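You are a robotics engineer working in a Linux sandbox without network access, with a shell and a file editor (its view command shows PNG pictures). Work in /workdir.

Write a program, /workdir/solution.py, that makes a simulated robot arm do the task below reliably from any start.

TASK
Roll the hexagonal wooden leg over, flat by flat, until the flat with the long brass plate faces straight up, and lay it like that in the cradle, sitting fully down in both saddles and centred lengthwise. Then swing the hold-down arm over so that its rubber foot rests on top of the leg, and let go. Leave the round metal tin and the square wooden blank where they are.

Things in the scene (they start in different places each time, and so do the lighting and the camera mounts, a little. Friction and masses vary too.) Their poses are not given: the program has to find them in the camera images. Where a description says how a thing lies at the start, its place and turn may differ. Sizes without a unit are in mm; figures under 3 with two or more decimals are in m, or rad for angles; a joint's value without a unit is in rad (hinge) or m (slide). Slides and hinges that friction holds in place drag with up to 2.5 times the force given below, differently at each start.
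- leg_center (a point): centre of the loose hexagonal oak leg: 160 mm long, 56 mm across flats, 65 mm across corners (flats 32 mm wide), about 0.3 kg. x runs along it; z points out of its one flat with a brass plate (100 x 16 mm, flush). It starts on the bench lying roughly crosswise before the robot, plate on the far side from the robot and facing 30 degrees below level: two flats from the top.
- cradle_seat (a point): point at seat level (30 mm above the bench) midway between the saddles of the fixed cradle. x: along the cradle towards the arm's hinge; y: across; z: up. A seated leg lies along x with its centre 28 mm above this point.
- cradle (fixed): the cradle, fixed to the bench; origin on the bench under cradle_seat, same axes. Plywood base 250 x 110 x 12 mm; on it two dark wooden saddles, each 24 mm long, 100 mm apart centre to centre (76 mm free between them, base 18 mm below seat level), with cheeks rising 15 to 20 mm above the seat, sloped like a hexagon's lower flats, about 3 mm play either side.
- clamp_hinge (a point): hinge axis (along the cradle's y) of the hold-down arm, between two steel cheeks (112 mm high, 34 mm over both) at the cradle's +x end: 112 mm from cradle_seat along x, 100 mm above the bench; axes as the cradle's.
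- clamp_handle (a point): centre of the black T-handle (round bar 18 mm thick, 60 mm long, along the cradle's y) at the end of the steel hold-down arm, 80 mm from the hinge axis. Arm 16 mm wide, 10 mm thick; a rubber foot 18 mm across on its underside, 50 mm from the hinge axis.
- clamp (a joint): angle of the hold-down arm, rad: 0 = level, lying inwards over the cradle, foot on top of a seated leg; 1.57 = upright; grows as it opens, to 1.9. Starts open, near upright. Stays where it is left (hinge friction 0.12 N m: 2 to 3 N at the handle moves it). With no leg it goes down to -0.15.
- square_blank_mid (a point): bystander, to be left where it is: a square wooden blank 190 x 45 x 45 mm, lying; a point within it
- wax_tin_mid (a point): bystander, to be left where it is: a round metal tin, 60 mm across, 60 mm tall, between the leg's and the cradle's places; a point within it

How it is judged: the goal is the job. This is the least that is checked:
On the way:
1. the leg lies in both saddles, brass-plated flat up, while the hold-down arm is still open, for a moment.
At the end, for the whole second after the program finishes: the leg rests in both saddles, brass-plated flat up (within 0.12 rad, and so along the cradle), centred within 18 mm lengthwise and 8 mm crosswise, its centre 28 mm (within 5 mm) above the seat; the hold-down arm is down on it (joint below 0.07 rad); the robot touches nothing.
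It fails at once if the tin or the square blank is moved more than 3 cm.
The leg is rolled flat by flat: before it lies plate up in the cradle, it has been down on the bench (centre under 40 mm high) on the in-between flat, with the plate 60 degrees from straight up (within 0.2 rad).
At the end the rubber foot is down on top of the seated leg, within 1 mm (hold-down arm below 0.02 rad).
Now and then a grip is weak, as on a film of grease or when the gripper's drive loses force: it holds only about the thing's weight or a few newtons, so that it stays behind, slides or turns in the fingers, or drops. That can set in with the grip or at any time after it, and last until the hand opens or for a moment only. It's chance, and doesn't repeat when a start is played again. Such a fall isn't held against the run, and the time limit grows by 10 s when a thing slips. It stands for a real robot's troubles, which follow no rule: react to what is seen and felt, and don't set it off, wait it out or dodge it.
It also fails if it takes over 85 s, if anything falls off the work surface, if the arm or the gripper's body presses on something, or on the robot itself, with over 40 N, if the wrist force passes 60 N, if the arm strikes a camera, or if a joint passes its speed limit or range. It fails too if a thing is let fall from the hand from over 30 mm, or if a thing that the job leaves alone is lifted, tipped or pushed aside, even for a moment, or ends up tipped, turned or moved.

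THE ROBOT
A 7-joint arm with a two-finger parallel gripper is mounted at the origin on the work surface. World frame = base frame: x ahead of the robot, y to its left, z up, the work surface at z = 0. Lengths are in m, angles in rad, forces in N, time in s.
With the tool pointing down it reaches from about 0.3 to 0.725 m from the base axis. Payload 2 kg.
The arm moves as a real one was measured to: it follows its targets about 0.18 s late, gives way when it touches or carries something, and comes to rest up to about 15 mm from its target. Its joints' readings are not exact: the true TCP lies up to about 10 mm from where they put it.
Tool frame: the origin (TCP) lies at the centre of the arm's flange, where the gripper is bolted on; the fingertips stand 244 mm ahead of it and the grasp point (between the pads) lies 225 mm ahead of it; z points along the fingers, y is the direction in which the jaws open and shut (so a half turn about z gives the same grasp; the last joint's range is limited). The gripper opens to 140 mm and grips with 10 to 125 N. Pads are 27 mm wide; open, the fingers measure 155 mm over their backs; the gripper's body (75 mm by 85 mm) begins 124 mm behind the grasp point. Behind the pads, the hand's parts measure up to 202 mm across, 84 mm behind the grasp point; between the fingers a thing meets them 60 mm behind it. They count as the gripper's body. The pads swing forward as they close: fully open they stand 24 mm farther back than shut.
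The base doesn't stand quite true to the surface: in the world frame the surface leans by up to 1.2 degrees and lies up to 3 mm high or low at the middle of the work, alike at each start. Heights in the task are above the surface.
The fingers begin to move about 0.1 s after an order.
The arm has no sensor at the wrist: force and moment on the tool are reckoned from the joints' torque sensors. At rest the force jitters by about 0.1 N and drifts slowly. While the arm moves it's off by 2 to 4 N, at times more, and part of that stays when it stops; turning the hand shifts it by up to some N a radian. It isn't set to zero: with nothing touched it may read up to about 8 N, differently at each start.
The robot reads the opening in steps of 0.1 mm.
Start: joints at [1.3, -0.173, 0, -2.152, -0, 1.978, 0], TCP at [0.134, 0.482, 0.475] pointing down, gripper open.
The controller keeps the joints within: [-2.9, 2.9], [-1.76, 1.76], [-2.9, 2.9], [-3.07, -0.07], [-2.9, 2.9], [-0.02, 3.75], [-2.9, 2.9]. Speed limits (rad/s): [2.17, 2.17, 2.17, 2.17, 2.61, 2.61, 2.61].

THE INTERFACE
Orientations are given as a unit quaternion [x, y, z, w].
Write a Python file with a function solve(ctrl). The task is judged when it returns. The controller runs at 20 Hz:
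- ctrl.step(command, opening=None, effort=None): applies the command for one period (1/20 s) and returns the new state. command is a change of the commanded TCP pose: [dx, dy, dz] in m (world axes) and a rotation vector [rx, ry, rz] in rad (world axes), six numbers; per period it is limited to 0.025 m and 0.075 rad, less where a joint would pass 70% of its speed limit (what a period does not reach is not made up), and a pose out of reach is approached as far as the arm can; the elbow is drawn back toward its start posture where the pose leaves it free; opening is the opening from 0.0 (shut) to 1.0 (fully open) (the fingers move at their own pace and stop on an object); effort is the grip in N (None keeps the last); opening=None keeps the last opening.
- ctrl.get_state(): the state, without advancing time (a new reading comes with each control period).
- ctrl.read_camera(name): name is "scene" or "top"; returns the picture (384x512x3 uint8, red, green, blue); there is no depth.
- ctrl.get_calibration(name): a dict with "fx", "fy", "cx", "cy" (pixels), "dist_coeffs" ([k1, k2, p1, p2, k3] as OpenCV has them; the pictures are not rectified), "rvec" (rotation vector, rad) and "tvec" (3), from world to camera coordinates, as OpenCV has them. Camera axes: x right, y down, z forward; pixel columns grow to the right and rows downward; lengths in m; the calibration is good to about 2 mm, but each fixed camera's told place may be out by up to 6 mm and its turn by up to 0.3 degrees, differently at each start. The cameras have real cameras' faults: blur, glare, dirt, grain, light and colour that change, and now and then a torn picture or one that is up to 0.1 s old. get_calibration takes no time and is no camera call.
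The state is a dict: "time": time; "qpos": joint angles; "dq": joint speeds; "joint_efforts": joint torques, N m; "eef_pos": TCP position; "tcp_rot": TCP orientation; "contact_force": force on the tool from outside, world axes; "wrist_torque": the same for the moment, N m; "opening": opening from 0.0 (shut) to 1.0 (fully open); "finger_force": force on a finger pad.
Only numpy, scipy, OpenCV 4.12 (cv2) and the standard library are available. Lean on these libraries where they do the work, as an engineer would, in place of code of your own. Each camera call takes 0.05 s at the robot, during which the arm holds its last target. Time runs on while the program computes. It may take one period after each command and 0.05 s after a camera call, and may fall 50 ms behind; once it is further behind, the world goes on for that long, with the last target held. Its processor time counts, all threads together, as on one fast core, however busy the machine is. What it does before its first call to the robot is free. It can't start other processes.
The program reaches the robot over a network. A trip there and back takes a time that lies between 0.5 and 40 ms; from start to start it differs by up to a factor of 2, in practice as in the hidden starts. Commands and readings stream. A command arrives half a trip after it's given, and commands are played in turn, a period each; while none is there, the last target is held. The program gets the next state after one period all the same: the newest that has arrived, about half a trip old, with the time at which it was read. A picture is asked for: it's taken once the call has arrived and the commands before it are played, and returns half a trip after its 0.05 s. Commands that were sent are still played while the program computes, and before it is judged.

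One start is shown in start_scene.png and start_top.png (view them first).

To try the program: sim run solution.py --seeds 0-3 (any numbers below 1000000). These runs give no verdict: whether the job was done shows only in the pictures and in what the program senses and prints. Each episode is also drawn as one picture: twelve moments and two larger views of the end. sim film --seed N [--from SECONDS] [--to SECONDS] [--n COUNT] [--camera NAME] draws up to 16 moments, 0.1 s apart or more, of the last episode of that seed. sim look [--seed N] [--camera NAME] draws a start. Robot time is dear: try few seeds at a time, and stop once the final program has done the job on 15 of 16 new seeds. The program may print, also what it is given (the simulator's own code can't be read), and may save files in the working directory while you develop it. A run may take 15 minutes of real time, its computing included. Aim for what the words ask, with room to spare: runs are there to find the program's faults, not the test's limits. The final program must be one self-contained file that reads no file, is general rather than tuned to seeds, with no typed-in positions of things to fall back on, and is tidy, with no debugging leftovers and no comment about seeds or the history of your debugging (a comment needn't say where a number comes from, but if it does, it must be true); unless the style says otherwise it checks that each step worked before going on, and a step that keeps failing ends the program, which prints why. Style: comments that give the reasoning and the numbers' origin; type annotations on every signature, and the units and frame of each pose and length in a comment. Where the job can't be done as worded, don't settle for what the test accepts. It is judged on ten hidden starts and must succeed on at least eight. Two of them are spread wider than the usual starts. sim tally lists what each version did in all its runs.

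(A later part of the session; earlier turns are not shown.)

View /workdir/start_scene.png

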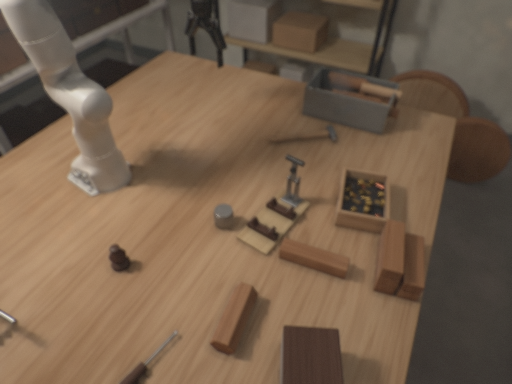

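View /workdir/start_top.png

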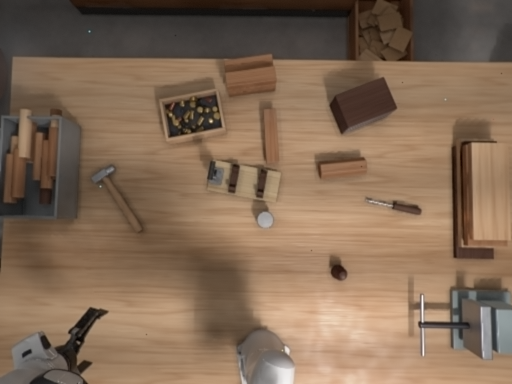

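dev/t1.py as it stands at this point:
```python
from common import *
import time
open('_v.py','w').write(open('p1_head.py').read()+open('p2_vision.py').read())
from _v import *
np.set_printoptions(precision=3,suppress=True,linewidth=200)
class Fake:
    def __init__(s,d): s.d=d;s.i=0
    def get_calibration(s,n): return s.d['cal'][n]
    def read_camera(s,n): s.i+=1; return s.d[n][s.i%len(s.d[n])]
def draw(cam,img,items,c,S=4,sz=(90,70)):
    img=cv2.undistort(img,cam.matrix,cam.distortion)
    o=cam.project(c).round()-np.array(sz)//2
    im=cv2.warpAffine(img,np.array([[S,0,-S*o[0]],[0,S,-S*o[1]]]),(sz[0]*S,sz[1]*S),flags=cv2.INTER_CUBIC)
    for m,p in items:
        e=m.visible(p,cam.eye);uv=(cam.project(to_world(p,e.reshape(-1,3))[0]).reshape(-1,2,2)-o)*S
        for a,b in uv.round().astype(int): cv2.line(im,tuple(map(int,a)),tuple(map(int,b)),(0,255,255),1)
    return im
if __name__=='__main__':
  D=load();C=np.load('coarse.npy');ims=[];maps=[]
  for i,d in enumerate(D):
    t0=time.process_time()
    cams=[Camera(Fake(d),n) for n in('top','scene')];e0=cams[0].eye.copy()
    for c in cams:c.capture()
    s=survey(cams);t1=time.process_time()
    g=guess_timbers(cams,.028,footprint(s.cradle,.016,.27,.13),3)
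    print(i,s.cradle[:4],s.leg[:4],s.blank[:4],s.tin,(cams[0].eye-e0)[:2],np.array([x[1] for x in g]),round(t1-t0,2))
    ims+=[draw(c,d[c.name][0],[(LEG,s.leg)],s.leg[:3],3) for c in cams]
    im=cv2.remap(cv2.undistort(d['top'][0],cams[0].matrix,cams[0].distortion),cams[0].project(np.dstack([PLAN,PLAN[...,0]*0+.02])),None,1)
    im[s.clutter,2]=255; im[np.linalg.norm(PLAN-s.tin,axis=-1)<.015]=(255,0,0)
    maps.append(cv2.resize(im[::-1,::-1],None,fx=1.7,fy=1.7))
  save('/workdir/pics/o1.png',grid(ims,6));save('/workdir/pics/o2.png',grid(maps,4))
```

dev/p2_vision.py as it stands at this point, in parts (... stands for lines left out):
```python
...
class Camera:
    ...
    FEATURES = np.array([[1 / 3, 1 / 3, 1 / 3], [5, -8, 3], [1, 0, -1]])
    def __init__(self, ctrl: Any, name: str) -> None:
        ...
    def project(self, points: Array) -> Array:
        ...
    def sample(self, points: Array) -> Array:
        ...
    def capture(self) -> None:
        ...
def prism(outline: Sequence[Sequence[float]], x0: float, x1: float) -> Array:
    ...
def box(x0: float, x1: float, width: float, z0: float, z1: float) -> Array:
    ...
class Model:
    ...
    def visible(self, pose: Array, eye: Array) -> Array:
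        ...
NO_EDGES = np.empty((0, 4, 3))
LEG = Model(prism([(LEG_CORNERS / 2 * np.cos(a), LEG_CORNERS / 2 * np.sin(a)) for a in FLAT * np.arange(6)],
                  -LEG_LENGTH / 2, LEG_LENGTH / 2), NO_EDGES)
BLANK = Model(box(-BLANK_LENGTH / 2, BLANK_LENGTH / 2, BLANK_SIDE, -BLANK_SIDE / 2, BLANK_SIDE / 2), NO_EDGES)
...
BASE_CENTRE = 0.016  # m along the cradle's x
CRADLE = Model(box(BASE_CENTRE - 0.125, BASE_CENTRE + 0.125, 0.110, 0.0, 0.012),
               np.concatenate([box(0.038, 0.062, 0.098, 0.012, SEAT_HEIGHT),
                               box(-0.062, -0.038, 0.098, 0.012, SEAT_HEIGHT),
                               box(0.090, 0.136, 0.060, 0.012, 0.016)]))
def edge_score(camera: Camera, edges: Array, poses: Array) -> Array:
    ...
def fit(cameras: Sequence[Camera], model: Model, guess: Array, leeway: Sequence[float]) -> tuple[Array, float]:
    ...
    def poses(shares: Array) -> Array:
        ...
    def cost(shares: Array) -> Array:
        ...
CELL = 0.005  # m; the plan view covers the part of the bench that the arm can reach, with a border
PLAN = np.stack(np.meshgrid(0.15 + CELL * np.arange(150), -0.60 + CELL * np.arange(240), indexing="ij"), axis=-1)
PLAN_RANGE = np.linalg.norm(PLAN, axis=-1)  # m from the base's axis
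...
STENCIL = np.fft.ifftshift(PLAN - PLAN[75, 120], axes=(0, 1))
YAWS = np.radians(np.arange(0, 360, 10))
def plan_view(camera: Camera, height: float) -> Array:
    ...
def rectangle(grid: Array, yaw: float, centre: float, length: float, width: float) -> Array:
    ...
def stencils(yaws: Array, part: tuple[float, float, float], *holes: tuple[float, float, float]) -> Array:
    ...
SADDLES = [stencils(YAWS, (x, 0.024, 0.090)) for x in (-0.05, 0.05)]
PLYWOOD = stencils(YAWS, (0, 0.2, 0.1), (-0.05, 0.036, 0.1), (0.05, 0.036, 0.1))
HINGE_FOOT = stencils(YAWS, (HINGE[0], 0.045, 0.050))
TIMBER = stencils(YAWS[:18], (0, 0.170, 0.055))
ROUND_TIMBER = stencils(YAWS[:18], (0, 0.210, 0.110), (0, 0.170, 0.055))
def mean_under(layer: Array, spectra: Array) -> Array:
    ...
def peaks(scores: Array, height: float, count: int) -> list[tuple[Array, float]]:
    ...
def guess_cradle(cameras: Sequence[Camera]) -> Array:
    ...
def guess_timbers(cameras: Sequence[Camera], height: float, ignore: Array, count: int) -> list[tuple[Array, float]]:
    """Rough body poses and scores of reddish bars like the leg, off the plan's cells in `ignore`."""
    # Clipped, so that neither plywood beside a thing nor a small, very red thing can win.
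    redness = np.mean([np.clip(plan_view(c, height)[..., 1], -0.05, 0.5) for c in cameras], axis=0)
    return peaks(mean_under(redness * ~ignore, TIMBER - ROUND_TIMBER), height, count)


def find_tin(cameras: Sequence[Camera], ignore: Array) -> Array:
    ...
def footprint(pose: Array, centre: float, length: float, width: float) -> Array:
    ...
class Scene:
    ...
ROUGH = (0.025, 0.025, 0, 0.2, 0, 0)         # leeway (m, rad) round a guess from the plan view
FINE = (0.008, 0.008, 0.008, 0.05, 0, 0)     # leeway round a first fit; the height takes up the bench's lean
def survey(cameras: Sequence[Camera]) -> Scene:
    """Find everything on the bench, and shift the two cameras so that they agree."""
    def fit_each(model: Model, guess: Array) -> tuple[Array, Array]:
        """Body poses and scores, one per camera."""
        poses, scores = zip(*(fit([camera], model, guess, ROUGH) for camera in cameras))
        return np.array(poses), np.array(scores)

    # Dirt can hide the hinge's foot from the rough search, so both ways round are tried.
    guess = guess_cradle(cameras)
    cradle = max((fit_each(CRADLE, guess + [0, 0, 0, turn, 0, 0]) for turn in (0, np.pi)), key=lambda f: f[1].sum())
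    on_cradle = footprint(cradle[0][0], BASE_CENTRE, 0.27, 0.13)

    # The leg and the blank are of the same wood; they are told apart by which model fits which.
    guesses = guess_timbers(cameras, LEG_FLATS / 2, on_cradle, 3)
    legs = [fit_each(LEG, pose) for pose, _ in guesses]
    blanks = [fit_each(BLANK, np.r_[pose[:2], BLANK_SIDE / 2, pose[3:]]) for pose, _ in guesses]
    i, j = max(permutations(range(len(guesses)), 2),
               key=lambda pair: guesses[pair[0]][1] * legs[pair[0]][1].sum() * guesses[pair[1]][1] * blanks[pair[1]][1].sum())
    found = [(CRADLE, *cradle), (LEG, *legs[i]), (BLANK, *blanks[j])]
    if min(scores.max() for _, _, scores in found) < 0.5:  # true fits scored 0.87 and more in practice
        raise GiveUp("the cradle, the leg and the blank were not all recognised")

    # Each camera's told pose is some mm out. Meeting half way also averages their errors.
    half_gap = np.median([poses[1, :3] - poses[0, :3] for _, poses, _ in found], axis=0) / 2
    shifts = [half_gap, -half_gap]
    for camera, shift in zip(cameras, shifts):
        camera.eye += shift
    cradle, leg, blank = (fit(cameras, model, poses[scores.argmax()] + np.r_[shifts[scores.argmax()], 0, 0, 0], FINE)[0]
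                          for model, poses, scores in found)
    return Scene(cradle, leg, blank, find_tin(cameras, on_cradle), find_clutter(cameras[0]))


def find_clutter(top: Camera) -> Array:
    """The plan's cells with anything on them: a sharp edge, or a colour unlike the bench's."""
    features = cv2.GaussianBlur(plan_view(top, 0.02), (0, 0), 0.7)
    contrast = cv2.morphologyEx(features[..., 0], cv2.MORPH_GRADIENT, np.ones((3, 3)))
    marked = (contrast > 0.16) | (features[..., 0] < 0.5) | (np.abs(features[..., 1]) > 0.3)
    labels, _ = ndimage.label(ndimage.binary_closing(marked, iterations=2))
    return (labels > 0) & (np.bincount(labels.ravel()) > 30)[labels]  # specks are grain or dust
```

```bash
cd /workdir/dev; python3 - <<'E'
s=open('p2_vision.py').read()
s=s.replace('''    # Clipped, so that neither plywood beside a thing nor a small, very red thing can win.
    redness = np.mean([np.clip(plan_view(c, height)[..., 1], -0.05, 0.5) for c in cameras], axis=0)
''','''    # Per brightness, so that shaded flats count in full; clipped, so that a small, very red thing can't win.
    views = np.array([plan_view(camera, height) for camera in cameras])
    redness = np.clip(views[..., 1] / np.maximum(views[..., 0], 0.3), 0, 0.8).mean(axis=0)
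''')
s=s.replace("find_clutter(cameras[0]))","find_clutter(*cameras))")
i=s.index('def find_clutter')
s=s[:i]+'''def find_clutter(top: Camera, side: Camera) -> Array:
    """The plan's cells with anything on them: a sharp edge, or a colour unlike the bench's."""
    features = cv2.GaussianBlur(plan_view(top, 0.02), (0, 0), 0.7)
    contrast = cv2.morphologyEx(features[..., 0], cv2.MORPH_GRADIENT, np.ones((3, 3)))
    marked = (contrast > 0.14) | (features[..., 0] < 0.5) | (np.abs(features[..., 1]) > 0.3)
    marked |= plan_view(side, 0.02)[..., 0] < 0.4  # dark things that dirt or glare hides from above
    labels, _ = ndimage.label(ndimage.binary_closing(marked, iterations=2))
    return (labels > 0) & (np.bincount(labels.ravel()) > 30)[labels]  # specks are grain or dust


def plate_contrasts(cameras: Sequence[Camera], leg: Array) -> Array:
    """For 0 to 5 flats, how unlike wood that flat's middle looks at the leg's body pose; nan if unseen."""
    contrasts = np.full((len(cameras), 6), np.nan)
    plate, wood = np.linspace(-0.044, 0.044, 12), np.array([-0.070, -0.065, -0.060, 0.060, 0.065, 0.070])
    for flats in range(6):
        flat = leg + [0, 0, 0, 0, 0, flats * FLAT]
        strips = [np.array([[x, y, LEG_FLATS / 2] for x in xs for y in (-0.003, 0, 0.003)]) for xs in (plate, wood)]
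        for i, camera in enumerate(cameras):
            sight = to_body(flat, camera.eye)
            if sight[2] > 0.3 * np.linalg.norm(sight):
                middle, ends = (np.median(camera.sample(to_world(flat, strip))[0], axis=0) for strip in strips)
                contrasts[i, flats] = np.linalg.norm(middle - ends)
    return contrasts


def clamp_angle(cameras: Sequence[Camera], cradle: Array) -> float:
    """The hold-down arm's angle (rad): where along its arc both cameras see the black handle."""
    angles = np.arange(-0.15, 1.95, 0.025)
    bars = handle_centre(angles)[:, None] + np.linspace(-0.024, 0.024, 9)[:, None] * [0, 1, 0]
    points = to_world(cradle, bars.reshape(-1, 3)).reshape(bars.shape)
    unlike_handle = sum(np.maximum(camera.sample(points), 0)[..., :2].sum(axis=2).mean(axis=1) for camera in cameras)
    return float(angles[ndimage.uniform_filter1d(unlike_handle, 5).argmin()])


def handle_centre(angles: Array) -> Array:
    """The handle's centre (n, 3; m, cradle frame) at angles (rad) of the hold-down arm."""
    return HINGE + HANDLE_ARM * np.c_[-np.cos(angles), np.zeros(len(angles)), np.sin(angles)]


'''
open('p2_vision.py','w').write(s)
E
python3 t1.py | awk '{print $1, $(NF-3),$(NF-2),$(NF-1),$NF}' | tr '\n' ';'
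cat > p3_arm.py <<'E'
# ---------------------------------------------------------------------------------------------------
# The arm's geometry, for planning
# ---------------------------------------------------------------------------------------------------

# Modified Denavit-Hartenberg table (a and d in m, alpha in rad) of the Franka arm, which gives the
# start pose named in the task.
LINKS = [(0, 0.333, 0), (0, 0, -np.pi / 2), (0, 0.316, np.pi / 2), (0.0825, 0, np.pi / 2),
         (-0.0825, 0.384, -np.pi / 2), (0, 0, np.pi / 2), (0.088, 0.107, np.pi / 2)]
# Joint angles (rad) up to which the arm moves freely, and those at which it cannot go on. The elbow
# (fourth) counts as stretched out at -0.6.
EASY = np.array([[-2.0, 2.0], [-1.2, 1.3], [-2.0, 2.0], [-2.65, -1.15], [-1.2, 1.2], [0.5, 3.1], [-2.2, 2.2]])
HARD = np.array([[-2.9, 2.9], [-1.76, 1.76], [-2.9, 2.9], [-3.07, -0.6], [-2.9, 2.9], [0.0, 3.75], [-2.9, 2.9]])


def tool_turn(poses: Array) -> Rotation:
    """Orientation (world) of the tool frame at one or more hand poses."""
    return Rotation.from_euler("ZX", poses[..., 3:] + [0, np.pi])


def approach(poses: Array) -> Array:
    """Direction (world) in which the fingers point at one or more hand poses."""
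    return tool_turn(poses).apply([0, 0, 1])


def tcp(poses: Array) -> Array:
    """TCP position (m, world) at one or more hand poses."""
    return poses[..., :3] - GRASP_AHEAD * approach(poses)


def shifted(pose: Array, shift: Any) -> Array:
    """A hand or body pose moved by `shift` (m, world)."""
    return np.r_[pose[:3] + shift, pose[3:]]


def joint_frames(joints: Array) -> Array:
    """World frames (n, 7, 4, 4; m) of the joints at angles (n, 7; rad); the last is the tool frame."""
    frames = [np.eye(4)]
    for (a, d, alpha), angle in zip(LINKS, joints.T):
        twist = np.array([[1, 0, 0, a], [0, np.cos(alpha), -np.sin(alpha), 0],
                          [0, np.sin(alpha), np.cos(alpha), 0], [0, 0, 0, 1]])
        turn = np.tile(np.eye(4), (len(joints), 1, 1))
        turn[:, 0, 0] = turn[:, 1, 1] = np.cos(angle)
        turn[:, 1, 0], turn[:, 0, 1], turn[:, 2, 3] = np.sin(angle), -np.sin(angle), d
        frames.append(frames[-1] @ twist @ turn)
    return np.stack(frames[1:], axis=1)


def joints_for(poses: Array) -> tuple[Array, Array]:
    """Joint angles (n, 7; rad) for hand poses (n, 5), and by how much each misses (m and rad mixed).

    Damped least squares from an elbow-up posture, which is about what the controller arrives at.
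    """
    position, turn = tcp(poses), tool_turn(poses)
    joints = np.tile([0, 0.3, 0, -2.1, 0, 2.4, 0], (len(poses), 1))
    joints[:, 0] = np.arctan2(position[:, 1], position[:, 0])
    joints[:, 6] = joints[:, 0] - poses[:, 3]
    for _ in range(8):
        frames = joint_frames(joints)
        axes, origins = frames[:, :, :3, 2], frames[:, :, :3, 3]
        miss = np.c_[position - origins[:, -1], (turn * Rotation.from_matrix(frames[:, -1, :3, :3]).inv()).as_rotvec()]
        jacobian = np.concatenate([np.cross(axes, origins[:, -1:] - origins), axes], axis=2)  # transposed
        gram = jacobian.transpose(0, 2, 1) @ jacobian + 1e-3 * np.eye(6)
        joints += np.clip((jacobian @ np.linalg.solve(gram, miss[..., None]))[..., 0], -0.6, 0.6)
    return joints, np.linalg.norm(miss, axis=1)


def strain(poses: Array) -> Array:
    """How hard hand poses (n, 5) are for the arm: 0 is easy, 1 or more is out of reach."""
    joints, miss = joints_for(np.atleast_2d(poses))
    shares = (joints[..., None] - EASY) / (HARD - EASY)
    return np.maximum(shares.max(axis=(1, 2)), 0) + (miss > 0.005)


def sight_gap(joints: Array, camera: Camera, target: Array) -> Array:
    """Room (m) between the arm at joint angles (n, 7) and the camera's lines of sight to points (m, world)."""
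    frames = joint_frames(joints)
    origins = frames[:, [0, 3, 4, 6], :3, 3]  # shoulder, elbow, wrist, flange
    body = origins[:, -1] + 0.1 * frames[:, -1, :3, 2]
    centres = np.concatenate([*np.linspace(origins[:, :-1], origins[:, 1:], 4), body[:, None]], axis=1)
    radii = np.r_[[0.09, 0.10, 0.07] * 4, 0.05]  # m; the forearm bulges to one side
    sights = (target - camera.eye) / np.linalg.norm(target - camera.eye, axis=1, keepdims=True)
    gaps = np.linalg.norm(np.cross((centres - camera.eye)[:, :, None], sights), axis=3) - radii[:, None]
    return gaps.min(axis=(1, 2))


# ---------------------------------------------------------------------------------------------------
# Moving the arm
# ---------------------------------------------------------------------------------------------------

SPEED, YAW_RATE, LEAN_RATE = 0.30, 1.15, 0.8  # m/s, rad/s, rad/s; inside the controller's own limits
TOUCH_SPEED = 0.035                           # m/s; with the arm's 1 N/mm a touch stays near 10 N
GRIP, LIGHT_GRIP = 60.0, 10.0                 # N


class Mishap(Exception):
    """A step went wrong in a way that another look and another try may mend."""


def travel_time(start: Array, end: Array) -> Array:
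    """Time (s) for straight moves between hand poses."""
    change = np.abs(end - start)
    return np.max([np.linalg.norm(change[..., :3], axis=-1) / SPEED,
                   change[..., 3] / YAW_RATE, change[..., 4] / LEAN_RATE], axis=0)


def tips_ahead(width: float) -> float:
    """How far (m) the fingertips stand ahead of the grasp point at an opening `width` (m).

    The pads swing on an arc; this one has the stated 24 mm between shut and fully open.
    """
    return TIP_AHEAD - 0.1 + np.sqrt(0.1 ** 2 - (width / 2 - 0.005) ** 2)


def tip_drop(width: float, lean: float) -> float:
    """How far (m) the lowest fingertip is below the grasp point at an opening (m) and a lean (rad)."""
    return tips_ahead(width) * np.cos(lean) + (width / 2 + FINGER_THICKNESS) * abs(np.sin(lean))


class Arm:
    """Leads the hand along hand poses and watches the forces and the grip on the way."""

    def __init__(self, ctrl: Any) -> None:
        self.ctrl = ctrl
        self.state = ctrl.get_state()
        joints = self.state["qpos"]
        self.target = np.array([0, 0, 0, joints[0] + joints[2] - joints[6], 0])  # hand pose last ordered
        self.target = self.pose()
        self.due = self.target.copy()                    # hand pose at which a lagging arm should be now
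        self.sent = deque([self.target] * 2, maxlen=2)
        self.forces = deque([self.state["contact_force"]], maxlen=8)
        self.tare = self.state["contact_force"]          # N; what is read with nothing touched
        self.opening, self.effort = FULL_OPENING, GRIP   # m, N; as ordered
        self.holding = False

    def pose(self) -> Array:
        """The hand pose as the joints read it."""
        axes = Rotation.from_quat(self.state["tcp_rot"]).as_matrix()
        yaw = self.target[3] + wrap(np.arctan2(axes[1, 0], axes[0, 0]) - self.target[3])
        return np.r_[self.state["eef_pos"] + GRASP_AHEAD * axes[:, 2], yaw, np.arctan2(-axes[2, 1], -axes[2, 2])]

    def width(self) -> float:
        """The opening (m) as read."""
        return self.state["opening"] * FULL_OPENING

    def error(self) -> tuple[Array, Array]:
        """What the TCP lacks to where it is due: a shift (m) and a rotation vector (rad), world axes."""
        turn = tool_turn(self.due) * Rotation.from_quat(self.state["tcp_rot"]).inv()
        return tcp(self.due) - self.state["eef_pos"], turn.as_rotvec()

    def step(self, target: Array, gain: float) -> None:
        """Order a hand pose for one period, and make up the share `gain` of the arm's sag and friction.

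        The gain is zero against a contact, where the correction would only build up force.
        """
        change = np.r_[tcp(target) - tcp(self.target), (tool_turn(target) * tool_turn(self.target).inv()).as_rotvec()]
        self.state = self.ctrl.step(change + gain * np.concatenate(self.error()),
                                    opening=self.opening / FULL_OPENING, effort=self.effort)
        # Two periods' delay and this first-order lag make the arm's 0.18 s.
        self.due += 0.37 * (self.sent[0] - self.due)
        self.sent.append(target)
        self.target = target
        self.forces.append(self.state["contact_force"])
        if self.holding and self.width() < 0.8 * LEG_FLATS:
            self.holding = False
            raise Mishap("the leg slipped out of the fingers")

    def halt(self) -> None:
        """Take the present pose as the target, which drops the way still to go and the force it would make."""
        self.step(self.pose(), 0.0)
        self.due = self.target.copy()
        self.sent.extend([self.target] * 2)

    def wait(self, seconds: float) -> None:
        """Hold the target."""
        for _ in range(round(seconds / PERIOD)):
            self.step(self.target, 0.0)

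    def move(self, *waypoints: Array, pace: float = 1.0, limit: float = 22.0) -> None:
        """Pass through hand poses, rounding the corners; stop if the force exceeds `limit` (N)."""
        corners = np.array([self.target, *waypoints])
        times = np.r_[0, np.cumsum(travel_time(corners[:-1], corners[1:]) / pace + 1e-6)]
        ticks = PERIOD * np.arange(-3, times[-1] / PERIOD + 5)
        path = np.array([np.interp(ticks, times, values) for values in corners.T]).T
        for target in ndimage.convolve1d(path, np.array([1, 2, 3, 4, 3, 2, 1]) / 16, axis=0, mode="nearest")[1:]:
            self.step(target, 0.08)
            if np.linalg.norm(self.state["contact_force"] - self.tare) > limit:
                self.halt()
                raise Mishap("the hand ran into something")

    def settle(self, tolerance: float = 0.003) -> None:
        """Wait until the grasp point is within `tolerance` (m) and the hand is true, or a second has passed."""
        for _ in range(20):
            miss = np.linalg.norm(self.pose()[:3] - self.target[:3])
            if miss < tolerance and np.linalg.norm(self.error()[1]) < 6 * tolerance:
                return
            self.step(self.target, 0.15)
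        if miss > 0.015:
            raise Mishap("the arm cannot reach the pose")

    def touch(self, direction: Array, distance: float, force: float, fingertips: bool = False) -> bool:
        """Creep along `direction` (world) for up to `distance` (m) until a push of `force` (N) resists.

        With `fingertips`, any load on a pad counts too; empty pads read exactly zero, so that is prompter.
        """
        before = np.median(self.forces, axis=0)
        for _ in range(int(distance / (TOUCH_SPEED * PERIOD))):
            self.step(shifted(self.target, TOUCH_SPEED * PERIOD * direction), 0.04)
            if (before - self.state["contact_force"]) @ direction > force or (
                    fingertips and self.state["finger_force"] > 0.5):
                self.halt()
                return True
        return False

    def ease_fingers(self, width: float) -> None:
        """Bring the fingers to `width` (m) at half their own pace, so that they do not flick the leg."""
        for self.opening in np.linspace(self.width(), width, 2 + int(abs(width - self.width()) / 0.006))[1:]:
            self.step(self.target, 0.0)

    def grip(self) -> None:
        """Close on the leg and check that it is between the pads."""
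        self.effort = GRIP
        self.ease_fingers(LEG_FLATS - 0.006)
        self.opening = 0.0
        self.wait(0.35)
        if not LEG_FLATS - 0.005 < self.width() < LEG_CORNERS + 0.006:
            raise Mishap(f"the fingers closed to {1000 * self.width():.0f} mm, which is not the leg")
        self.holding = True

    def release(self, width: float) -> None:
        """Open to `width` (m)."""
        self.holding = False
        self.ease_fingers(width)
        self.wait(0.15)


E
cat > p4_job.py <<'E'
# ---------------------------------------------------------------------------------------------------
# Keeping clear of things
# ---------------------------------------------------------------------------------------------------

# Points on the outside of the part-open hand (m; tool frame, from the grasp point): fingertips, finger
# backs, knuckles, body, and the wrist with its camera. Then the underside of a leg in that hand.
HAND = np.array([[0, side * y, z] for side in (-1, 1) for y, z in ((0.02, 0.012), (0.055, 0.012), (0.075, -0.04),
                                                                   (0.095, -0.084))]
                + [[r * np.cos(a), r * np.sin(a), z] for r, z in ((0.05, -0.124), (0.10, -0.2))
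                   for a in np.pi / 4 * np.arange(8)])
CARRIED = np.array([[x, y, z] for x in np.linspace(-0.08, 0.08, 5) for y, z in ((-0.03, 0.03), (0.03, 0.03))])
LOADED_HAND = np.concatenate([HAND, CARRIED])
CLUTTER_HEIGHT = 0.065  # m; the unnamed things near the work look no taller than the tin


class Obstacles:
    """A height map of the bench. Things are widened by the 2 cm that cameras and arm may disagree."""

    def __init__(self, scene: Scene) -> None:
        tin = np.linalg.norm(PLAN - scene.tin, axis=-1) < TIN_RADIUS
        post = footprint(scene.cradle, HINGE[0] + 0.003, 0.06, 0.06)  # with the arm anywhere near upright
        named = [(tin, TIN_HEIGHT), (footprint(scene.blank, 0, BLANK_LENGTH, BLANK_SIDE), BLANK_SIDE),
                 (footprint(scene.cradle, BASE_CENTRE, 0.25, 0.11), CHEEK_HEIGHT),
                 (post, HINGE[2] + HANDLE_ARM + HANDLE_RADIUS)]
        clutter = scene.clutter & ~footprint(scene.leg, 0, LEG_LENGTH + 0.05, LEG_CORNERS + 0.06)
        self.heights = np.zeros(PLAN.shape[:2])  # m
        self.nearness = np.zeros(PLAN.shape[:2])  # 1 on a thing, falling to 0 at 6 cm from it
        for cells, height in [*named, (clutter, CLUTTER_HEIGHT)]:
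            if cells.any():
                distance = CELL * ndimage.distance_transform_edt(~cells)
                self.heights = np.maximum(self.heights, height * (distance < 0.02))
                self.nearness = np.maximum(self.nearness, 1 - distance / 0.06)

    @staticmethod
    def under(layer: Array, poses: Array, points: Array) -> tuple[Array, Array]:
        """A layer's values under the hand's points at hand poses (n, 5), and the points' heights (m)."""
        placed = points @ tool_turn(poses).as_matrix().transpose(0, 2, 1) + poses[:, None, :3]
        cells = ((placed[..., :2] - PLAN[0, 0]) / CELL).transpose(2, 0, 1)
        return ndimage.map_coordinates(layer, cells, order=0, mode="nearest"), placed[..., 2]

    def crowding(self, poses: Array, points: Array) -> Array:
        """How near (0 to 1) the hand's low points come to things at hand poses (n, 5); 1 more for a hit."""
        nearness, z = self.under(self.nearness, poses, points)
        heights, _ = self.under(self.heights, poses, points)
        return (nearness * (z < CLUTTER_HEIGHT + 0.02)).max(axis=1) + ((heights > 0) & (heights > z)).any(axis=1)

    def route(self, start: Array, goal: Array, loaded: bool, floor: float) -> list[Array]:
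        """Hand poses from `start` up, across and down to `goal`, the fingers staying over `floor` (m).

        Of a fan of detours the quickest is taken. A carried leg may drop at any time, so with one the
        way should also be low and not lead over things.
        """
        span = goal - start
        aside = np.r_[heading(np.arctan2(span[1], span[0]) + np.pi / 2), 0, 0]
        vias = np.array([start + share * span + detour * aside for share in (0.25, 0.5, 0.75)
                         for detour in np.linspace(-0.2, 0.2, 9)])
        paths = np.concatenate([np.linspace(start, vias, 12), np.linspace(vias, goal, 12)]).transpose(1, 0, 2)
        paths[..., 2] = 0
        poses = paths.reshape(-1, 5)
        heights, z = self.under(self.heights, poses, LOADED_HAND if loaded else HAND)
        # 2 cm over everything covers the height's error, the sag and the rounded corners.
        levels = (np.maximum(heights, floor) - z).reshape(len(vias), -1).max(axis=1) + 0.02
        corners = np.stack([np.tile(start, (len(vias), 1)), vias, np.tile(goal, (len(vias), 1))], axis=1)
        corners[..., 2] = np.maximum(corners[..., 2], levels[:, None])
        cost = (travel_time(corners[:, :-1], corners[:, 1:]).sum(axis=1) + 20 * strain(corners[:, 1]) ** 2
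                + (corners[:, 0, 2] + corners[:, 2, 2]) / SPEED)
        if loaded:
            over_things = self.under(self.nearness, poses, CARRIED)[0].max(axis=1).reshape(len(vias), -1)
            strides = np.linalg.norm(np.diff(paths[..., :2], axis=1), axis=2)
            cost += 10 * (over_things[:, 1:] ** 2 * strides).sum(axis=1) + 10 * levels
        return [*corners[cost.argmin()], goal]


# ---------------------------------------------------------------------------------------------------
# The job
# ---------------------------------------------------------------------------------------------------

UP = np.array([0.0, 0.0, 1.0])
OPEN_UPRIGHT, OPEN_LEANING = 0.106, 0.094  # m; about 2 cm free on either side of corners and of flats
ROLL_LIFT = 0.018                          # m; the corner sweeps 4 mm lower, and the hand wanders as it turns
MAX_MISHAPS = 5


@dataclass
class Grasp:
    """How the leg sits in the hand."""
    ahead: float  # m from the grasp point to the leg's centre, along the fingers

    def hand(self, centre: Array, yaw: float, lean: float) -> Array:
        """The hand pose with this yaw and lean (rad) that puts the leg's centre at `centre` (m, world)."""
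        pose = np.r_[centre, yaw, lean]
        return shifted(pose, -self.ahead * approach(pose))

    def centre(self, hand: Array) -> Array:
        """The leg's centre (m, world) at a hand pose."""
        return hand[:3] + self.ahead * approach(hand)


class Job:
    """What is known of the scene, and the steps that change it."""

    def __init__(self, ctrl: Any) -> None:
        self.arm = Arm(ctrl)
        self.cameras = [Camera(ctrl, "top"), Camera(ctrl, "scene")]
        for camera in self.cameras:
            camera.capture()
        self.scene = survey(self.cameras)
        self.obstacles = Obstacles(self.scene)
        self.leg = self.scene.leg.copy()  # body pose, as the cameras have it
        # The plate starts two flats from the top on the far side, to the right of a heading to the left.
        self.leg[3] = np.pi / 2 + wrap(self.leg[3] - np.pi / 2, np.pi)
        self.flats = 2
        self.lay_between = False          # has it lain on the bench one flat from plate-up?
        self.spot: Array | None = None    # hand pose at which the leg was set down for rolling
        self.offset = np.zeros(3)         # m, world: a place as the cameras have it less the same by the arm
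        self.mishaps = 0

    def report(self, text: str) -> None:
        """Print a line of progress with the time."""
        print(f"{self.arm.state['time']:5.1f} s  {text}")

    # ----- Deciding -----

    def run(self) -> None:
        """Work on the leg until it is seated, then close the clamp."""
        for _ in range(12):
            try:
                if self.seated():
                    self.close_clamp()
                    return
                if not self.on_spot():
                    self.move_to_spot()
                elif abs(self.flats) > 1 or not self.lay_between:
                    self.roll_on_bench()
                else:
                    self.lay_in_cradle()
            except Mishap as mishap:
                self.mishaps += 1
                self.report(str(mishap))
                if self.mishaps >= MAX_MISHAPS:
                    raise GiveUp(f"{self.mishaps} steps failed, the last because {mishap}") from mishap
                self.recover()
        raise GiveUp("the leg does not come to lie as it should")

    def seat(self) -> Array:
        """The centre (m, world, as the cameras have it) of a seated leg."""
        return self.scene.cradle[:3] + (SEAT_HEIGHT + LEG_FLATS / 2) * UP

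    def seated(self) -> bool:
        """Whether the leg was last seen plate-up and centred in both saddles."""
        off = to_body(self.scene.cradle, self.leg[:3]) - to_body(self.scene.cradle, self.seat())
        askew = np.r_[wrap(self.leg[3] - self.scene.cradle[3], np.pi), self.leg[4:]]
        # The limits (m, rad) lie between the cameras' noise and what a leg up on a cheek would show.
        return self.flats == 0 and all(np.abs(off) < [0.014, 0.007, 0.007]) and all(np.abs(askew) < [0.08, 0.08, 0.2])

    def on_bench(self) -> bool:
        """Whether the leg was last seen lying flat on the bench."""
        return self.leg[2] < LEG_FLATS / 2 + 0.011 and abs(self.leg[4]) < 0.06

    def on_spot(self) -> bool:
        """Whether the leg lies where the arm set it down for rolling, so that the offset holds."""
        return (self.spot is not None and self.on_bench() and np.linalg.norm(self.leg[:2] - self.spot[:2]) < 0.04
                and abs(wrap(self.leg[3] - self.spot[3], np.pi)) < 0.25)

    def face(self, yaw: float) -> None:
        """Describe the leg by the heading, of its two, that is nearest to `yaw` (rad)."""
        half_turns = round((yaw - self.leg[3]) / np.pi)
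        self.leg[3] += half_turns * np.pi
        if half_turns % 2:
            self.leg[4:] *= -1
            self.flats *= -1

    def cradle_grip(self, lean: float, yaws: Array) -> tuple[Array, Array]:
        """For each of the hand's yaws (rad) at the spot: its best yaw in the cradle at `lean`, and the cost (s)."""
        options = wrap(self.scene.cradle[3], np.pi) + np.pi * np.arange(-1, 2)
        poses = np.array([[*self.seat() + lift * UP, yaw, lean] for yaw in options for lift in (0, 0.06)])
        cost = 30 * strain(poses).reshape(-1, 2).max(axis=1) ** 2 + np.abs(yaws[:, None] - options) / YAW_RATE
        return options[cost.argmin(axis=1)], cost.min(axis=1)

    def choose_spot(self) -> tuple[float, Array]:
        """The hand's yaw (rad) for picking the leg up, and the hand pose at which to set it down.

        The spot must leave room and reach for the hand to lean both ways. The yaw decides on which
        side of the hand the plate ends up, and so which way the hand will lean in the cradle.
        """
        radius, bearing, yaw = (grid.ravel() for grid in np.meshgrid(
            np.arange(0.40, 0.63, 0.025), np.arange(-0.65, 0.66, 0.065), np.arange(-2.0, 2.01, 0.25)))
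        spots = np.c_[radius * np.cos(bearing), radius * np.sin(bearing), np.full(len(yaw), 0.04), bearing + yaw, 0 * yaw]
        leans = [np.array([0, 0, 0, 0, lean]) for lean in (-LEAN, LEAN)]
        cost = 12 * np.max([self.obstacles.crowding(spots + lean, LOADED_HAND) for lean in leans], axis=0) ** 2
        # Reach does not depend on the bearing, so it is worked out for one bearing only.
        kinds, kind = np.unique(np.c_[radius, yaw], axis=0, return_inverse=True)
        ahead = np.insert(kinds, [1, 1, 2], [0, 0.04, 0], axis=1)
        cost += 30 * np.max([strain(ahead + lean) for lean in leans], axis=0)[kind.ravel()] ** 2
        cost += np.linalg.norm(spots[:, :2] - self.seat()[:2], axis=1) / SPEED / 2
        choices = []
        for pick_yaw in wrap(self.leg[3], np.pi) + np.pi * np.arange(-1, 2):
            self.face(pick_yaw)
            pick = np.r_[self.leg[:3], pick_yaw, 0]
            total = (cost + travel_time(self.arm.target, pick) + 30 * strain(pick) ** 2 + travel_time(pick, spots)
                     + self.cradle_grip(-self.roll_side() * LEAN, spots[:, 3])[1])
            choices.append((total.min(), pick_yaw, spots[total.argmin()]))
        return min(choices, key=lambda choice: choice[0])[1:]

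    def roll_side(self) -> int:
        """The side (+1 right, -1 left of the heading) to which the hand leans at the start of a roll."""
        return 1 if self.flats >= 0 else -1

    # ----- Looking -----

    def clear_view(self, around: Array, radius: float, then: Array) -> None:
        """Move the arm out of both cameras' view of a disc (m, world), staying near the hand pose `then`."""
        arm = self.arm
        target = around + radius * np.array([heading(a) for a in np.pi / 3 * np.arange(6)])
        bearing = np.arctan2(around[1], around[0])
        poses = np.array([[*r * heading(bearing + swing)[:2], 0.15, arm.target[3] + swing, lean]
                          for r in (0.36, 0.44, 0.52) for swing in np.linspace(-1.0, 1.0, 11) for lean in (-LEAN, 0, LEAN)])
        joints, _ = joints_for(poses)
        hidden = sum(np.maximum(0.01 - sight_gap(joints, camera, target), 0) for camera in self.cameras)
        cost = (travel_time(arm.target, poses) + travel_time(poses, then) + 60 * hidden + 30 * strain(poses) ** 2
                + 10 * self.obstacles.crowding(shifted_all(poses, -0.02), HAND) + 10 * (np.abs(joints[:, 0]) > 1.2))
        arm.move(*self.obstacles.route(arm.target, poses[cost.argmin()], False, self.leg_top()))
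        arm.wait(0.15)

    def leg_top(self) -> float:
        """Height (m) that the fingers must clear when they pass the leg."""
        return self.leg[2] + LEG_CORNERS / 2

    def look(self, expected: Array, flats: int, then: Array) -> bool:
        """Update the leg's body pose and flats; True if it is about at the `expected` body pose."""
        self.leg, self.flats = expected.copy(), flats
        self.clear_view(expected[:3], 0.08, then)
        for camera in self.cameras:
            camera.capture()
        pose, score = fit(self.cameras, LEG, expected, (0.02, 0.02, 0.01, 0.1, 0, 0))
        pose, score = fit(self.cameras, LEG, pose, (0.004, 0.004, 0.004, 0.02, 0, 0))
        self.report(f"look {1000*(pose-expected)} {score:.2f}")
        if score < 0.55:
            self.search(expected[:3])
            return False
        self.leg = pose
        self.read_plate()
        return True

    def search(self, near: Array) -> None:
        """Find a leg that fell somewhere round `near` (m, world), however it lies."""
        raise GiveUp("lost")

    def read_plate(self) -> None:
        """Update the flats from where the brass plate is seen."""
        self.report(f"plate {self.flats} {plate_contrasts(self.cameras, self.leg).round(2).tolist()}")
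        self.lay_between |= abs(self.flats) == 1 and self.on_bench()

    # ----- Handling the leg -----

    def pick(self, lean: float, width: float) -> Grasp:
        """Grip the leg, facing as it is described, at a lean (rad), coming in with an opening `width` (m)."""
        arm, centre = self.arm, self.leg[:3] - self.offset
        # The pads can only reach far enough round the leg if the lower fingertip goes right down to the bench.
        down = Grasp((tip_drop(width, lean) - LEG_FLATS / 2) / np.cos(lean)).hand(centre, self.leg[3], lean)
        along = approach(down)
        arm.opening = width
        arm.move(*self.obstacles.route(arm.target, shifted(down, -0.085 * along), False, self.leg_top()))
        arm.settle(0.006)
        arm.move(shifted(down, -0.016 * along), pace=0.4, limit=12)
        if arm.state["finger_force"] > 0.5 or not arm.touch(along, 0.045, 8, fingertips=True):
            raise Mishap("the fingers did not come down on the bench")
        bench = arm.pose()[2] - tip_drop(width, lean)
        self.report(f"bench {1000*(bench-centre[2]+.028):.1f} {1000*(arm.pose()-down)}")
        # Upright fingers swing 8 mm down as they close; a leaning hand's lower finger rises.
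        arm.move(shifted(arm.target, -(0.004 if lean else 0.014) * along))
        arm.grip()
        self.report(f"grip {1000*arm.width():.1f} {arm.state['finger_force']:.1f} {arm.state['contact_force']-arm.tare} {1000*(arm.pose()-down)}")
        self.offset[2] = self.leg[2] - LEG_FLATS / 2 - bench
        return Grasp((arm.pose()[2] - bench - LEG_FLATS / 2) / np.cos(lean))

    def set_down(self, goal: Array, width: float) -> Array:
        """Lower the leg from just above the hand pose `goal` until it bears, and let go; the hand pose then."""
        arm = self.arm
        if not arm.touch(-UP, arm.target[2] - goal[2] + 0.035, 6):
            raise Mishap("the leg did not come down on anything")
        self.report(f"down {1000*(arm.pose()-goal)} {arm.state['contact_force']-arm.tare}")
        rest = arm.pose()
        arm.release(width)
        arm.move(shifted(arm.target, -0.06 * approach(arm.target)), pace=0.7)
        return rest

    def move_to_spot(self) -> None:
        """Move the leg, held across its corners, to a spot fit for rolling it."""
        arm = self.arm
        pick_yaw, spot = self.choose_spot()
        self.face(pick_yaw)
        self.report(f"moving the leg {self.leg} to {spot}")
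        self.spot, self.offset = None, np.zeros(3)
        grasp = self.pick(0.0, OPEN_UPRIGHT)
        goal = grasp.hand(np.r_[spot[:2], LEG_FLATS / 2 - self.offset[2]], spot[3], 0.0)
        arm.move(*self.obstacles.route(arm.target, shifted(goal, 0.02 * UP), True, 0.01))
        arm.settle(0.005)
        rest = self.set_down(goal, 0.095)
        centre = grasp.centre(rest)
        if self.look(np.r_[centre[:2], LEG_FLATS / 2, rest[3], 0, 0], self.flats, np.r_[rest[:4], self.roll_side() * LEAN]):
            # The pads fixed the leg's place across and its height, but not along.
            across = heading(rest[3] + np.pi / 2)
            gap = self.leg[:3] - centre
            self.spot, self.offset = rest, (gap @ across) * across + gap[2] * UP

    def roll(self, grasp: Grasp, lean: float) -> Array:
        """Lift the leg just clear and turn it about its own axis to a lean (rad); the hand pose with it down."""
        start = self.arm.target
        goal = grasp.hand(grasp.centre(self.arm.pose()), start[3], lean)
        self.arm.move(shifted(start, ROLL_LIFT * UP), pace=0.4)
        self.arm.move(shifted(goal, ROLL_LIFT * UP))
        return goal

    def roll_on_bench(self) -> None:
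        """Roll the leg by one flat and leave it on the bench."""
        self.face(self.spot[3])
        side = self.roll_side()
        self.report("rolling one flat")
        grasp = self.pick(side * LEAN, OPEN_LEANING)
        goal = self.roll(grasp, -side * LEAN)
        self.flats -= side
        self.arm.settle()
        rest = self.set_down(goal, 0.082)
        self.look(np.r_[grasp.centre(rest) + self.offset, rest[3], 0, 0], self.flats, np.r_[rest[:4], side * LEAN])

    def lay_in_cradle(self) -> None:
        """Roll the last flat, if one is left, and lay the leg in the cradle without letting go in between."""
        arm, cradle = self.arm, self.scene.cradle
        self.face(self.spot[3])
        leans = [-self.flats * LEAN] if self.flats else [-LEAN, LEAN]
        lean = min(leans, key=lambda option: self.cradle_grip(option, self.leg[3:4])[1][0])
        yaw = self.cradle_grip(lean, self.leg[3:4])[0][0]
        self.report(f"rolling the last flat and carrying the leg to the cradle {yaw:.2f} {lean:.2f}")
        grasp = self.pick(lean + self.flats * FLAT, OPEN_LEANING)
        if self.flats:
            self.roll(grasp, lean)
        self.flats = 0
        # The leg waits 2 cm over the cheeks, and well short of the clamp until it has been seen there.
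        goal = grasp.hand(self.seat() - self.offset, yaw, lean)
        hover = (CHEEK_HEIGHT - SEAT_HEIGHT + 0.02) * UP
        arm.move(*self.obstacles.route(arm.target, shifted(goal, hover - 0.025 * heading(cradle[3])), True, 0.01))
        arm.settle(0.004)

        hand = arm.pose()
        held = np.r_[grasp.centre(hand) + self.offset, hand[3], 0, 0]
        joints = arm.state["qpos"][None]
        gaps = [sight_gap(joints, camera, held[None, :3])[0] for camera in self.cameras]
        for camera in self.cameras:
            camera.capture()
        for c in self.cameras:
            p, sc = fit([c], LEG, held, (0.025, 0.025, 0, 0.1, 0, 0))
            self.report(f"  {c.name} {1000*(p-held)} {sc:.2f}")
        cameras = [c for c, gap in zip(self.cameras, gaps) if gap > min(max(gaps) - 1e-9, 0)]
        seen, score = fit(cameras, LEG, held, (0.025, 0.025, 0.008 * (len(cameras) > 1), 0.1, 0, 0))
        self.report(f"held {np.round(gaps,3)} {1000*(seen-held)} {score:.2f}")
        goal = np.r_[hand[:3] + self.seat() - seen[:3], hand[3] + wrap(cradle[3] - seen[3], np.pi), lean]
        arm.move(shifted(goal, hover), pace=0.5)
        arm.settle(0.002)
        arm.move(shifted(goal, 0.022 * UP), pace=0.3)
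        rest = self.set_down(goal, 0.082)
        across = heading(cradle[3] + np.pi / 2)
        gap = self.seat() - grasp.centre(rest)
        self.offset = (gap @ across) * across + gap[2] * UP
        self.spot = None
        self.look(np.r_[self.seat(), rest[3], 0, 0], 0, np.r_[to_world(cradle, np.array([[0.17, 0, 0.2]]))[0, 0], rest[3], 0])
        self.report(f"clamp {clamp_angle(self.cameras, cradle):.2f} {1000*to_body(cradle,self.leg[:3])}")

    def recover(self) -> None:
        """After a mishap: get the hand free and empty, and find the leg again."""
        raise GiveUp("no recovery")

    # ----- The clamp -----

    def close_clamp(self) -> None:
        """Push the hold-down arm over and press it onto the leg with the shut fingertips.

        Pushing needs no grip. The fingers follow the handle's arc, first behind it and then on top of
        it, so that they hardly slide on it and cannot jam.
        """
        arm, cradle = self.arm, self.scene.cradle

        def hand_poses(tips: Array, yaw: float, lean: float) -> Array:
            """Hand poses that put the shut fingertips at points (n, 3; m, cradle frame)."""
            return np.array([Grasp(TIP_AHEAD).hand(tip - self.offset, yaw, lean) for tip in to_world(cradle, tips)[0]])

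        # The pads' 27 mm lie along the cradle. Behind: 12 mm down the handle's back. On top: 6 mm towards
        # the hinge, since a tip that misses that way still presses on the arm.
        behind = handle_centre(np.linspace(1.9, 0.8, 7)) + [HANDLE_RADIUS + 0.0135, 0, -0.012]
        behind[0, 0] += 0.02
        on_top = handle_centre(np.linspace(1.1, 0.2, 6)) + [0.006, 0, HANDLE_RADIUS]
        level = handle_centre(np.zeros(1)) + [0.006, 0, HANDLE_RADIUS]
        options = [(wrap(cradle[3], np.pi) + turn, lean) for turn in (-np.pi, 0, np.pi) for lean in np.linspace(-LEAN, LEAN, 5)]
        ends = np.array([hand_poses(np.r_[behind[:1] + 0.05 * UP, level], *option) for option in options])
        cost = (30 * strain(ends.reshape(-1, 5)).reshape(-1, 2).max(axis=1) ** 2 + travel_time(arm.target, ends[:, 0])
                + np.abs(ends[:, 0, 4]))
        option = options[cost.argmin()]
        behind, on_top, (level,) = (hand_poses(tips, *option) for tips in (behind, on_top, level))
        self.report(f"closing the clamp {option}")

        arm.opening, arm.effort = 0.0, GRIP
        arm.move(*self.obstacles.route(arm.target, shifted(behind[0], 0.05 * UP), False, self.leg_top()))
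        arm.settle(0.008)
        arm.move(*behind, pace=0.4)
        arm.move(shifted(behind[-1], 0.035 * UP), on_top[0], pace=0.5)
        arm.move(*on_top[1:], pace=0.3)
        # The hinge drags with under 4 N at the handle; three times that means the foot bears on the leg.
        arm.forces.extend([arm.tare] * 8)
        if not arm.touch(-UP, 0.05, 13):
            raise Mishap("the hold-down arm did not come down on the leg")
        self.report(f"stall {1000*(arm.pose()-level)} {arm.state['contact_force']-arm.tare}")
        arm.move(shifted(arm.target, 0.04 * UP), pace=0.7)
        self.look(self.leg, 0, arm.target)
        self.report(f"clamp {clamp_angle(self.cameras, cradle):.2f} {1000*to_body(cradle,self.leg[:3])}")


def shifted_all(poses: Array, dz: float) -> Array:
    return poses + [0, 0, dz, 0, 0]


def solve(ctrl: Any) -> None:
    """Do the job, or print why it could not be done."""
    np.set_printoptions(precision=2, suppress=True, linewidth=200)
    try:
        Job(ctrl).run()
    except GiveUp as reason:
        print(f"Giving up: {reason}")
E
cat > rec.py <<'E'

# ---- dev recorder
import pickle as _pk, time as _tm
_solve = solve
class _Rec:
    def __init__(s, c): s.c = c; s.log = []; s.pics = []; s.cal = {}; s.fits=[]
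    def get_state(s): return s.c.get_state()
    def get_calibration(s, n): s.cal[n] = s.c.get_calibration(n); return s.cal[n]
    def read_camera(s, n):
        im = s.c.read_camera(n); s.pics.append((len(s.log), n, im)); return im
    def step(s, cmd, opening=None, effort=None):
        if INJECT: opening, effort = INJECT(s, opening, effort)
        st = s.c.step(cmd, opening=opening, effort=effort); s.log.append((st, s.arm.target.copy(), s.arm.due.copy(), opening, s.arm.holding)); return st
INJECT = None
def solve(ctrl):
    global fit
    r = _Rec(ctrl); init = Arm.__init__; f0 = fit
    def ini(a, c): init(a, c); r.arm = a
    def f(cams, model, guess, leeway):
        o = f0(cams, model, guess, leeway); r.fits.append((len(r.pics), [c.name for c in cams], [c.eye.copy() for c in cams], 'LEG' if model is LEG else 'CRADLE' if model is CRADLE else 'BLANK', guess.copy(), leeway, o[0].copy(), o[1])); return o
    Arm.__init__ = ini; fit = f
    try: _solve(r)
    finally:
        Arm.__init__ = init; fit = f0
        _pk.dump(dict(log=r.log, pics=r.pics, cal=r.cal, fits=r.fits), open('data/run_%d.pkl' % int(_tm.time() * 1000), 'wb'))
E
cat > build.sh <<'E'
cd /workdir/dev; cat p1_head.py p2_vision.py p3_arm.py p4_job.py > ../solution.py; cat ../solution.py rec.py > try.py
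E
sh build.sh; cd ..; sim run dev/try.py --seeds 1
```

```text
0 0.166 0.14 ] 5.99;1 [0.568 0.435 0.158] 3.16;2 0.292 0.23 ] 2.54;3 0.312 0.21 ] 0.95;4 [0.33 0.231 0.149] 1.82;5 0.25 0.18 ] 2.55;6 [0.333 0.292 0.192] 0.58;7 [0.266 0.241 0.139] 0.56;8 [0.274 0.273 0.253] 1.56;9 [0.249 0.209 0.209] 2.31;10 [0.27 0.228 0.101] 0.64;11 [0.444 0.367 0.177] 0.57;12 [0.424 0.307 0.136] 0.61;13 [0.391 0.316 0.214] 2.04;14 [0.444 0.36 0.223] 1.24;15 [0.352 0.332 0.141] 0.57;16 [0.462 0.462 0.213] 0.58;17 [0.314 0.262 0.164] 0.59;18 [0.413 0.394 0.227] 0.7;19 [0.284 0.27 0.226] 0.65;20 [0.525 0.359 0.165] 0.76;21 0.243 0.11 ] 0.64;22 [0.589 0.467 0.155] 0.62;23 [0.426 0.377 0.222] 0.85;seed 1: stopped at 12.41 s: the program stopped with an error, or used up its computing time (12.41 s, 0.87 s of it while the program computed)
  peaks (forces smoothed over 0.04 s; joint_speed as a share of its limit): {'wrist_N': 8.27, 'joint_speed': 0.49}
  printed:
    Traceback (most recent call last):
      File "/workdir/dev/try.py", line 1077, in solve
        try: _solve(r)
             ~~~~~~^^^
      File "/workdir/dev/try.py", line 1053, in solve
        Job(ctrl).run()
        ~~~~~~~~~~~~~^^
      File "/workdir/dev/try.py", line 760, in run
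        self.move_to_spot()
        ~~~~~~~~~~~~~~~~~^^
      File "/workdir/dev/try.py", line 929, in move_to_spot
        if self.look(np.r_[centre[:2], LEG_FLATS / 2, rest[3], 0, 0], self.flats, np.r_[rest[:4], self.roll_side() * LEAN]):
           ~~~~~~~~~^^^^^^^^^^^^^^^^^^^^^^^^^^^^^^^^^^^^^^^^^^^^^^^^^^^^^^^^^^^^^^^^^^^^^^^^^^^^^^^^^^^^^^^^^^^^^^^^^^^^^^^
      File "/workdir/dev/try.py", line 860, in look
        self.clear_view(expected[:3], 0.08, then)
        ~~~~~~~~~~~~~~~^^^^^^^^^^^^^^^^^^^^^^^^^^
      File "/workdir/dev/try.py", line 847, in clear_view
        hidden = sum(np.maximum(0.01 - sight_gap(joints, camera, target), 0) for camera in self.cameras)
      File "/workdir/dev/try.py", line 847, in <genexpr>
        hidden = sum(np.maximum(0.01 - sight_gap(joints, camera, target), 0) for camera in self.cameras)
                                       ~~~~~~~~~^^^^^^^^^^^^^^^^^^^^^^^^
      File "/workdir/dev/try.py", line 471, in sight_gap
        body = origins[:, -1] + 0.1 * frames[:, -1, :3, 2]
               ~~~~~~~~~~~~~~~^~~~~~~~~~~~~~~~~~~~~~~~~~~~
    ValueError: operands could not be broadcast together with shapes (4,3) (99,3) 
      0.0 s  moving the leg [ 0.61 -0.2   0.03  2.08  0.    0.  ] to [0.38 0.29 0.04 1.4  0.  ]
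      5.8 s  bench 8.5 [ 5.61  1.1   8.51 15.83 -7.16]
      7.0 s  grip 61.7 60.7 [2.42 3.   0.88] [ 10.22  -0.22  19.24  31.31 -14.61]
     11.3 s  down [ 2.8   1.54 -5.33  4.56 -5.77] [-0.38 -1.09  3.07]
seed 1 drawn, picture: /workdir/pics/film_26_1.png
1 run
```

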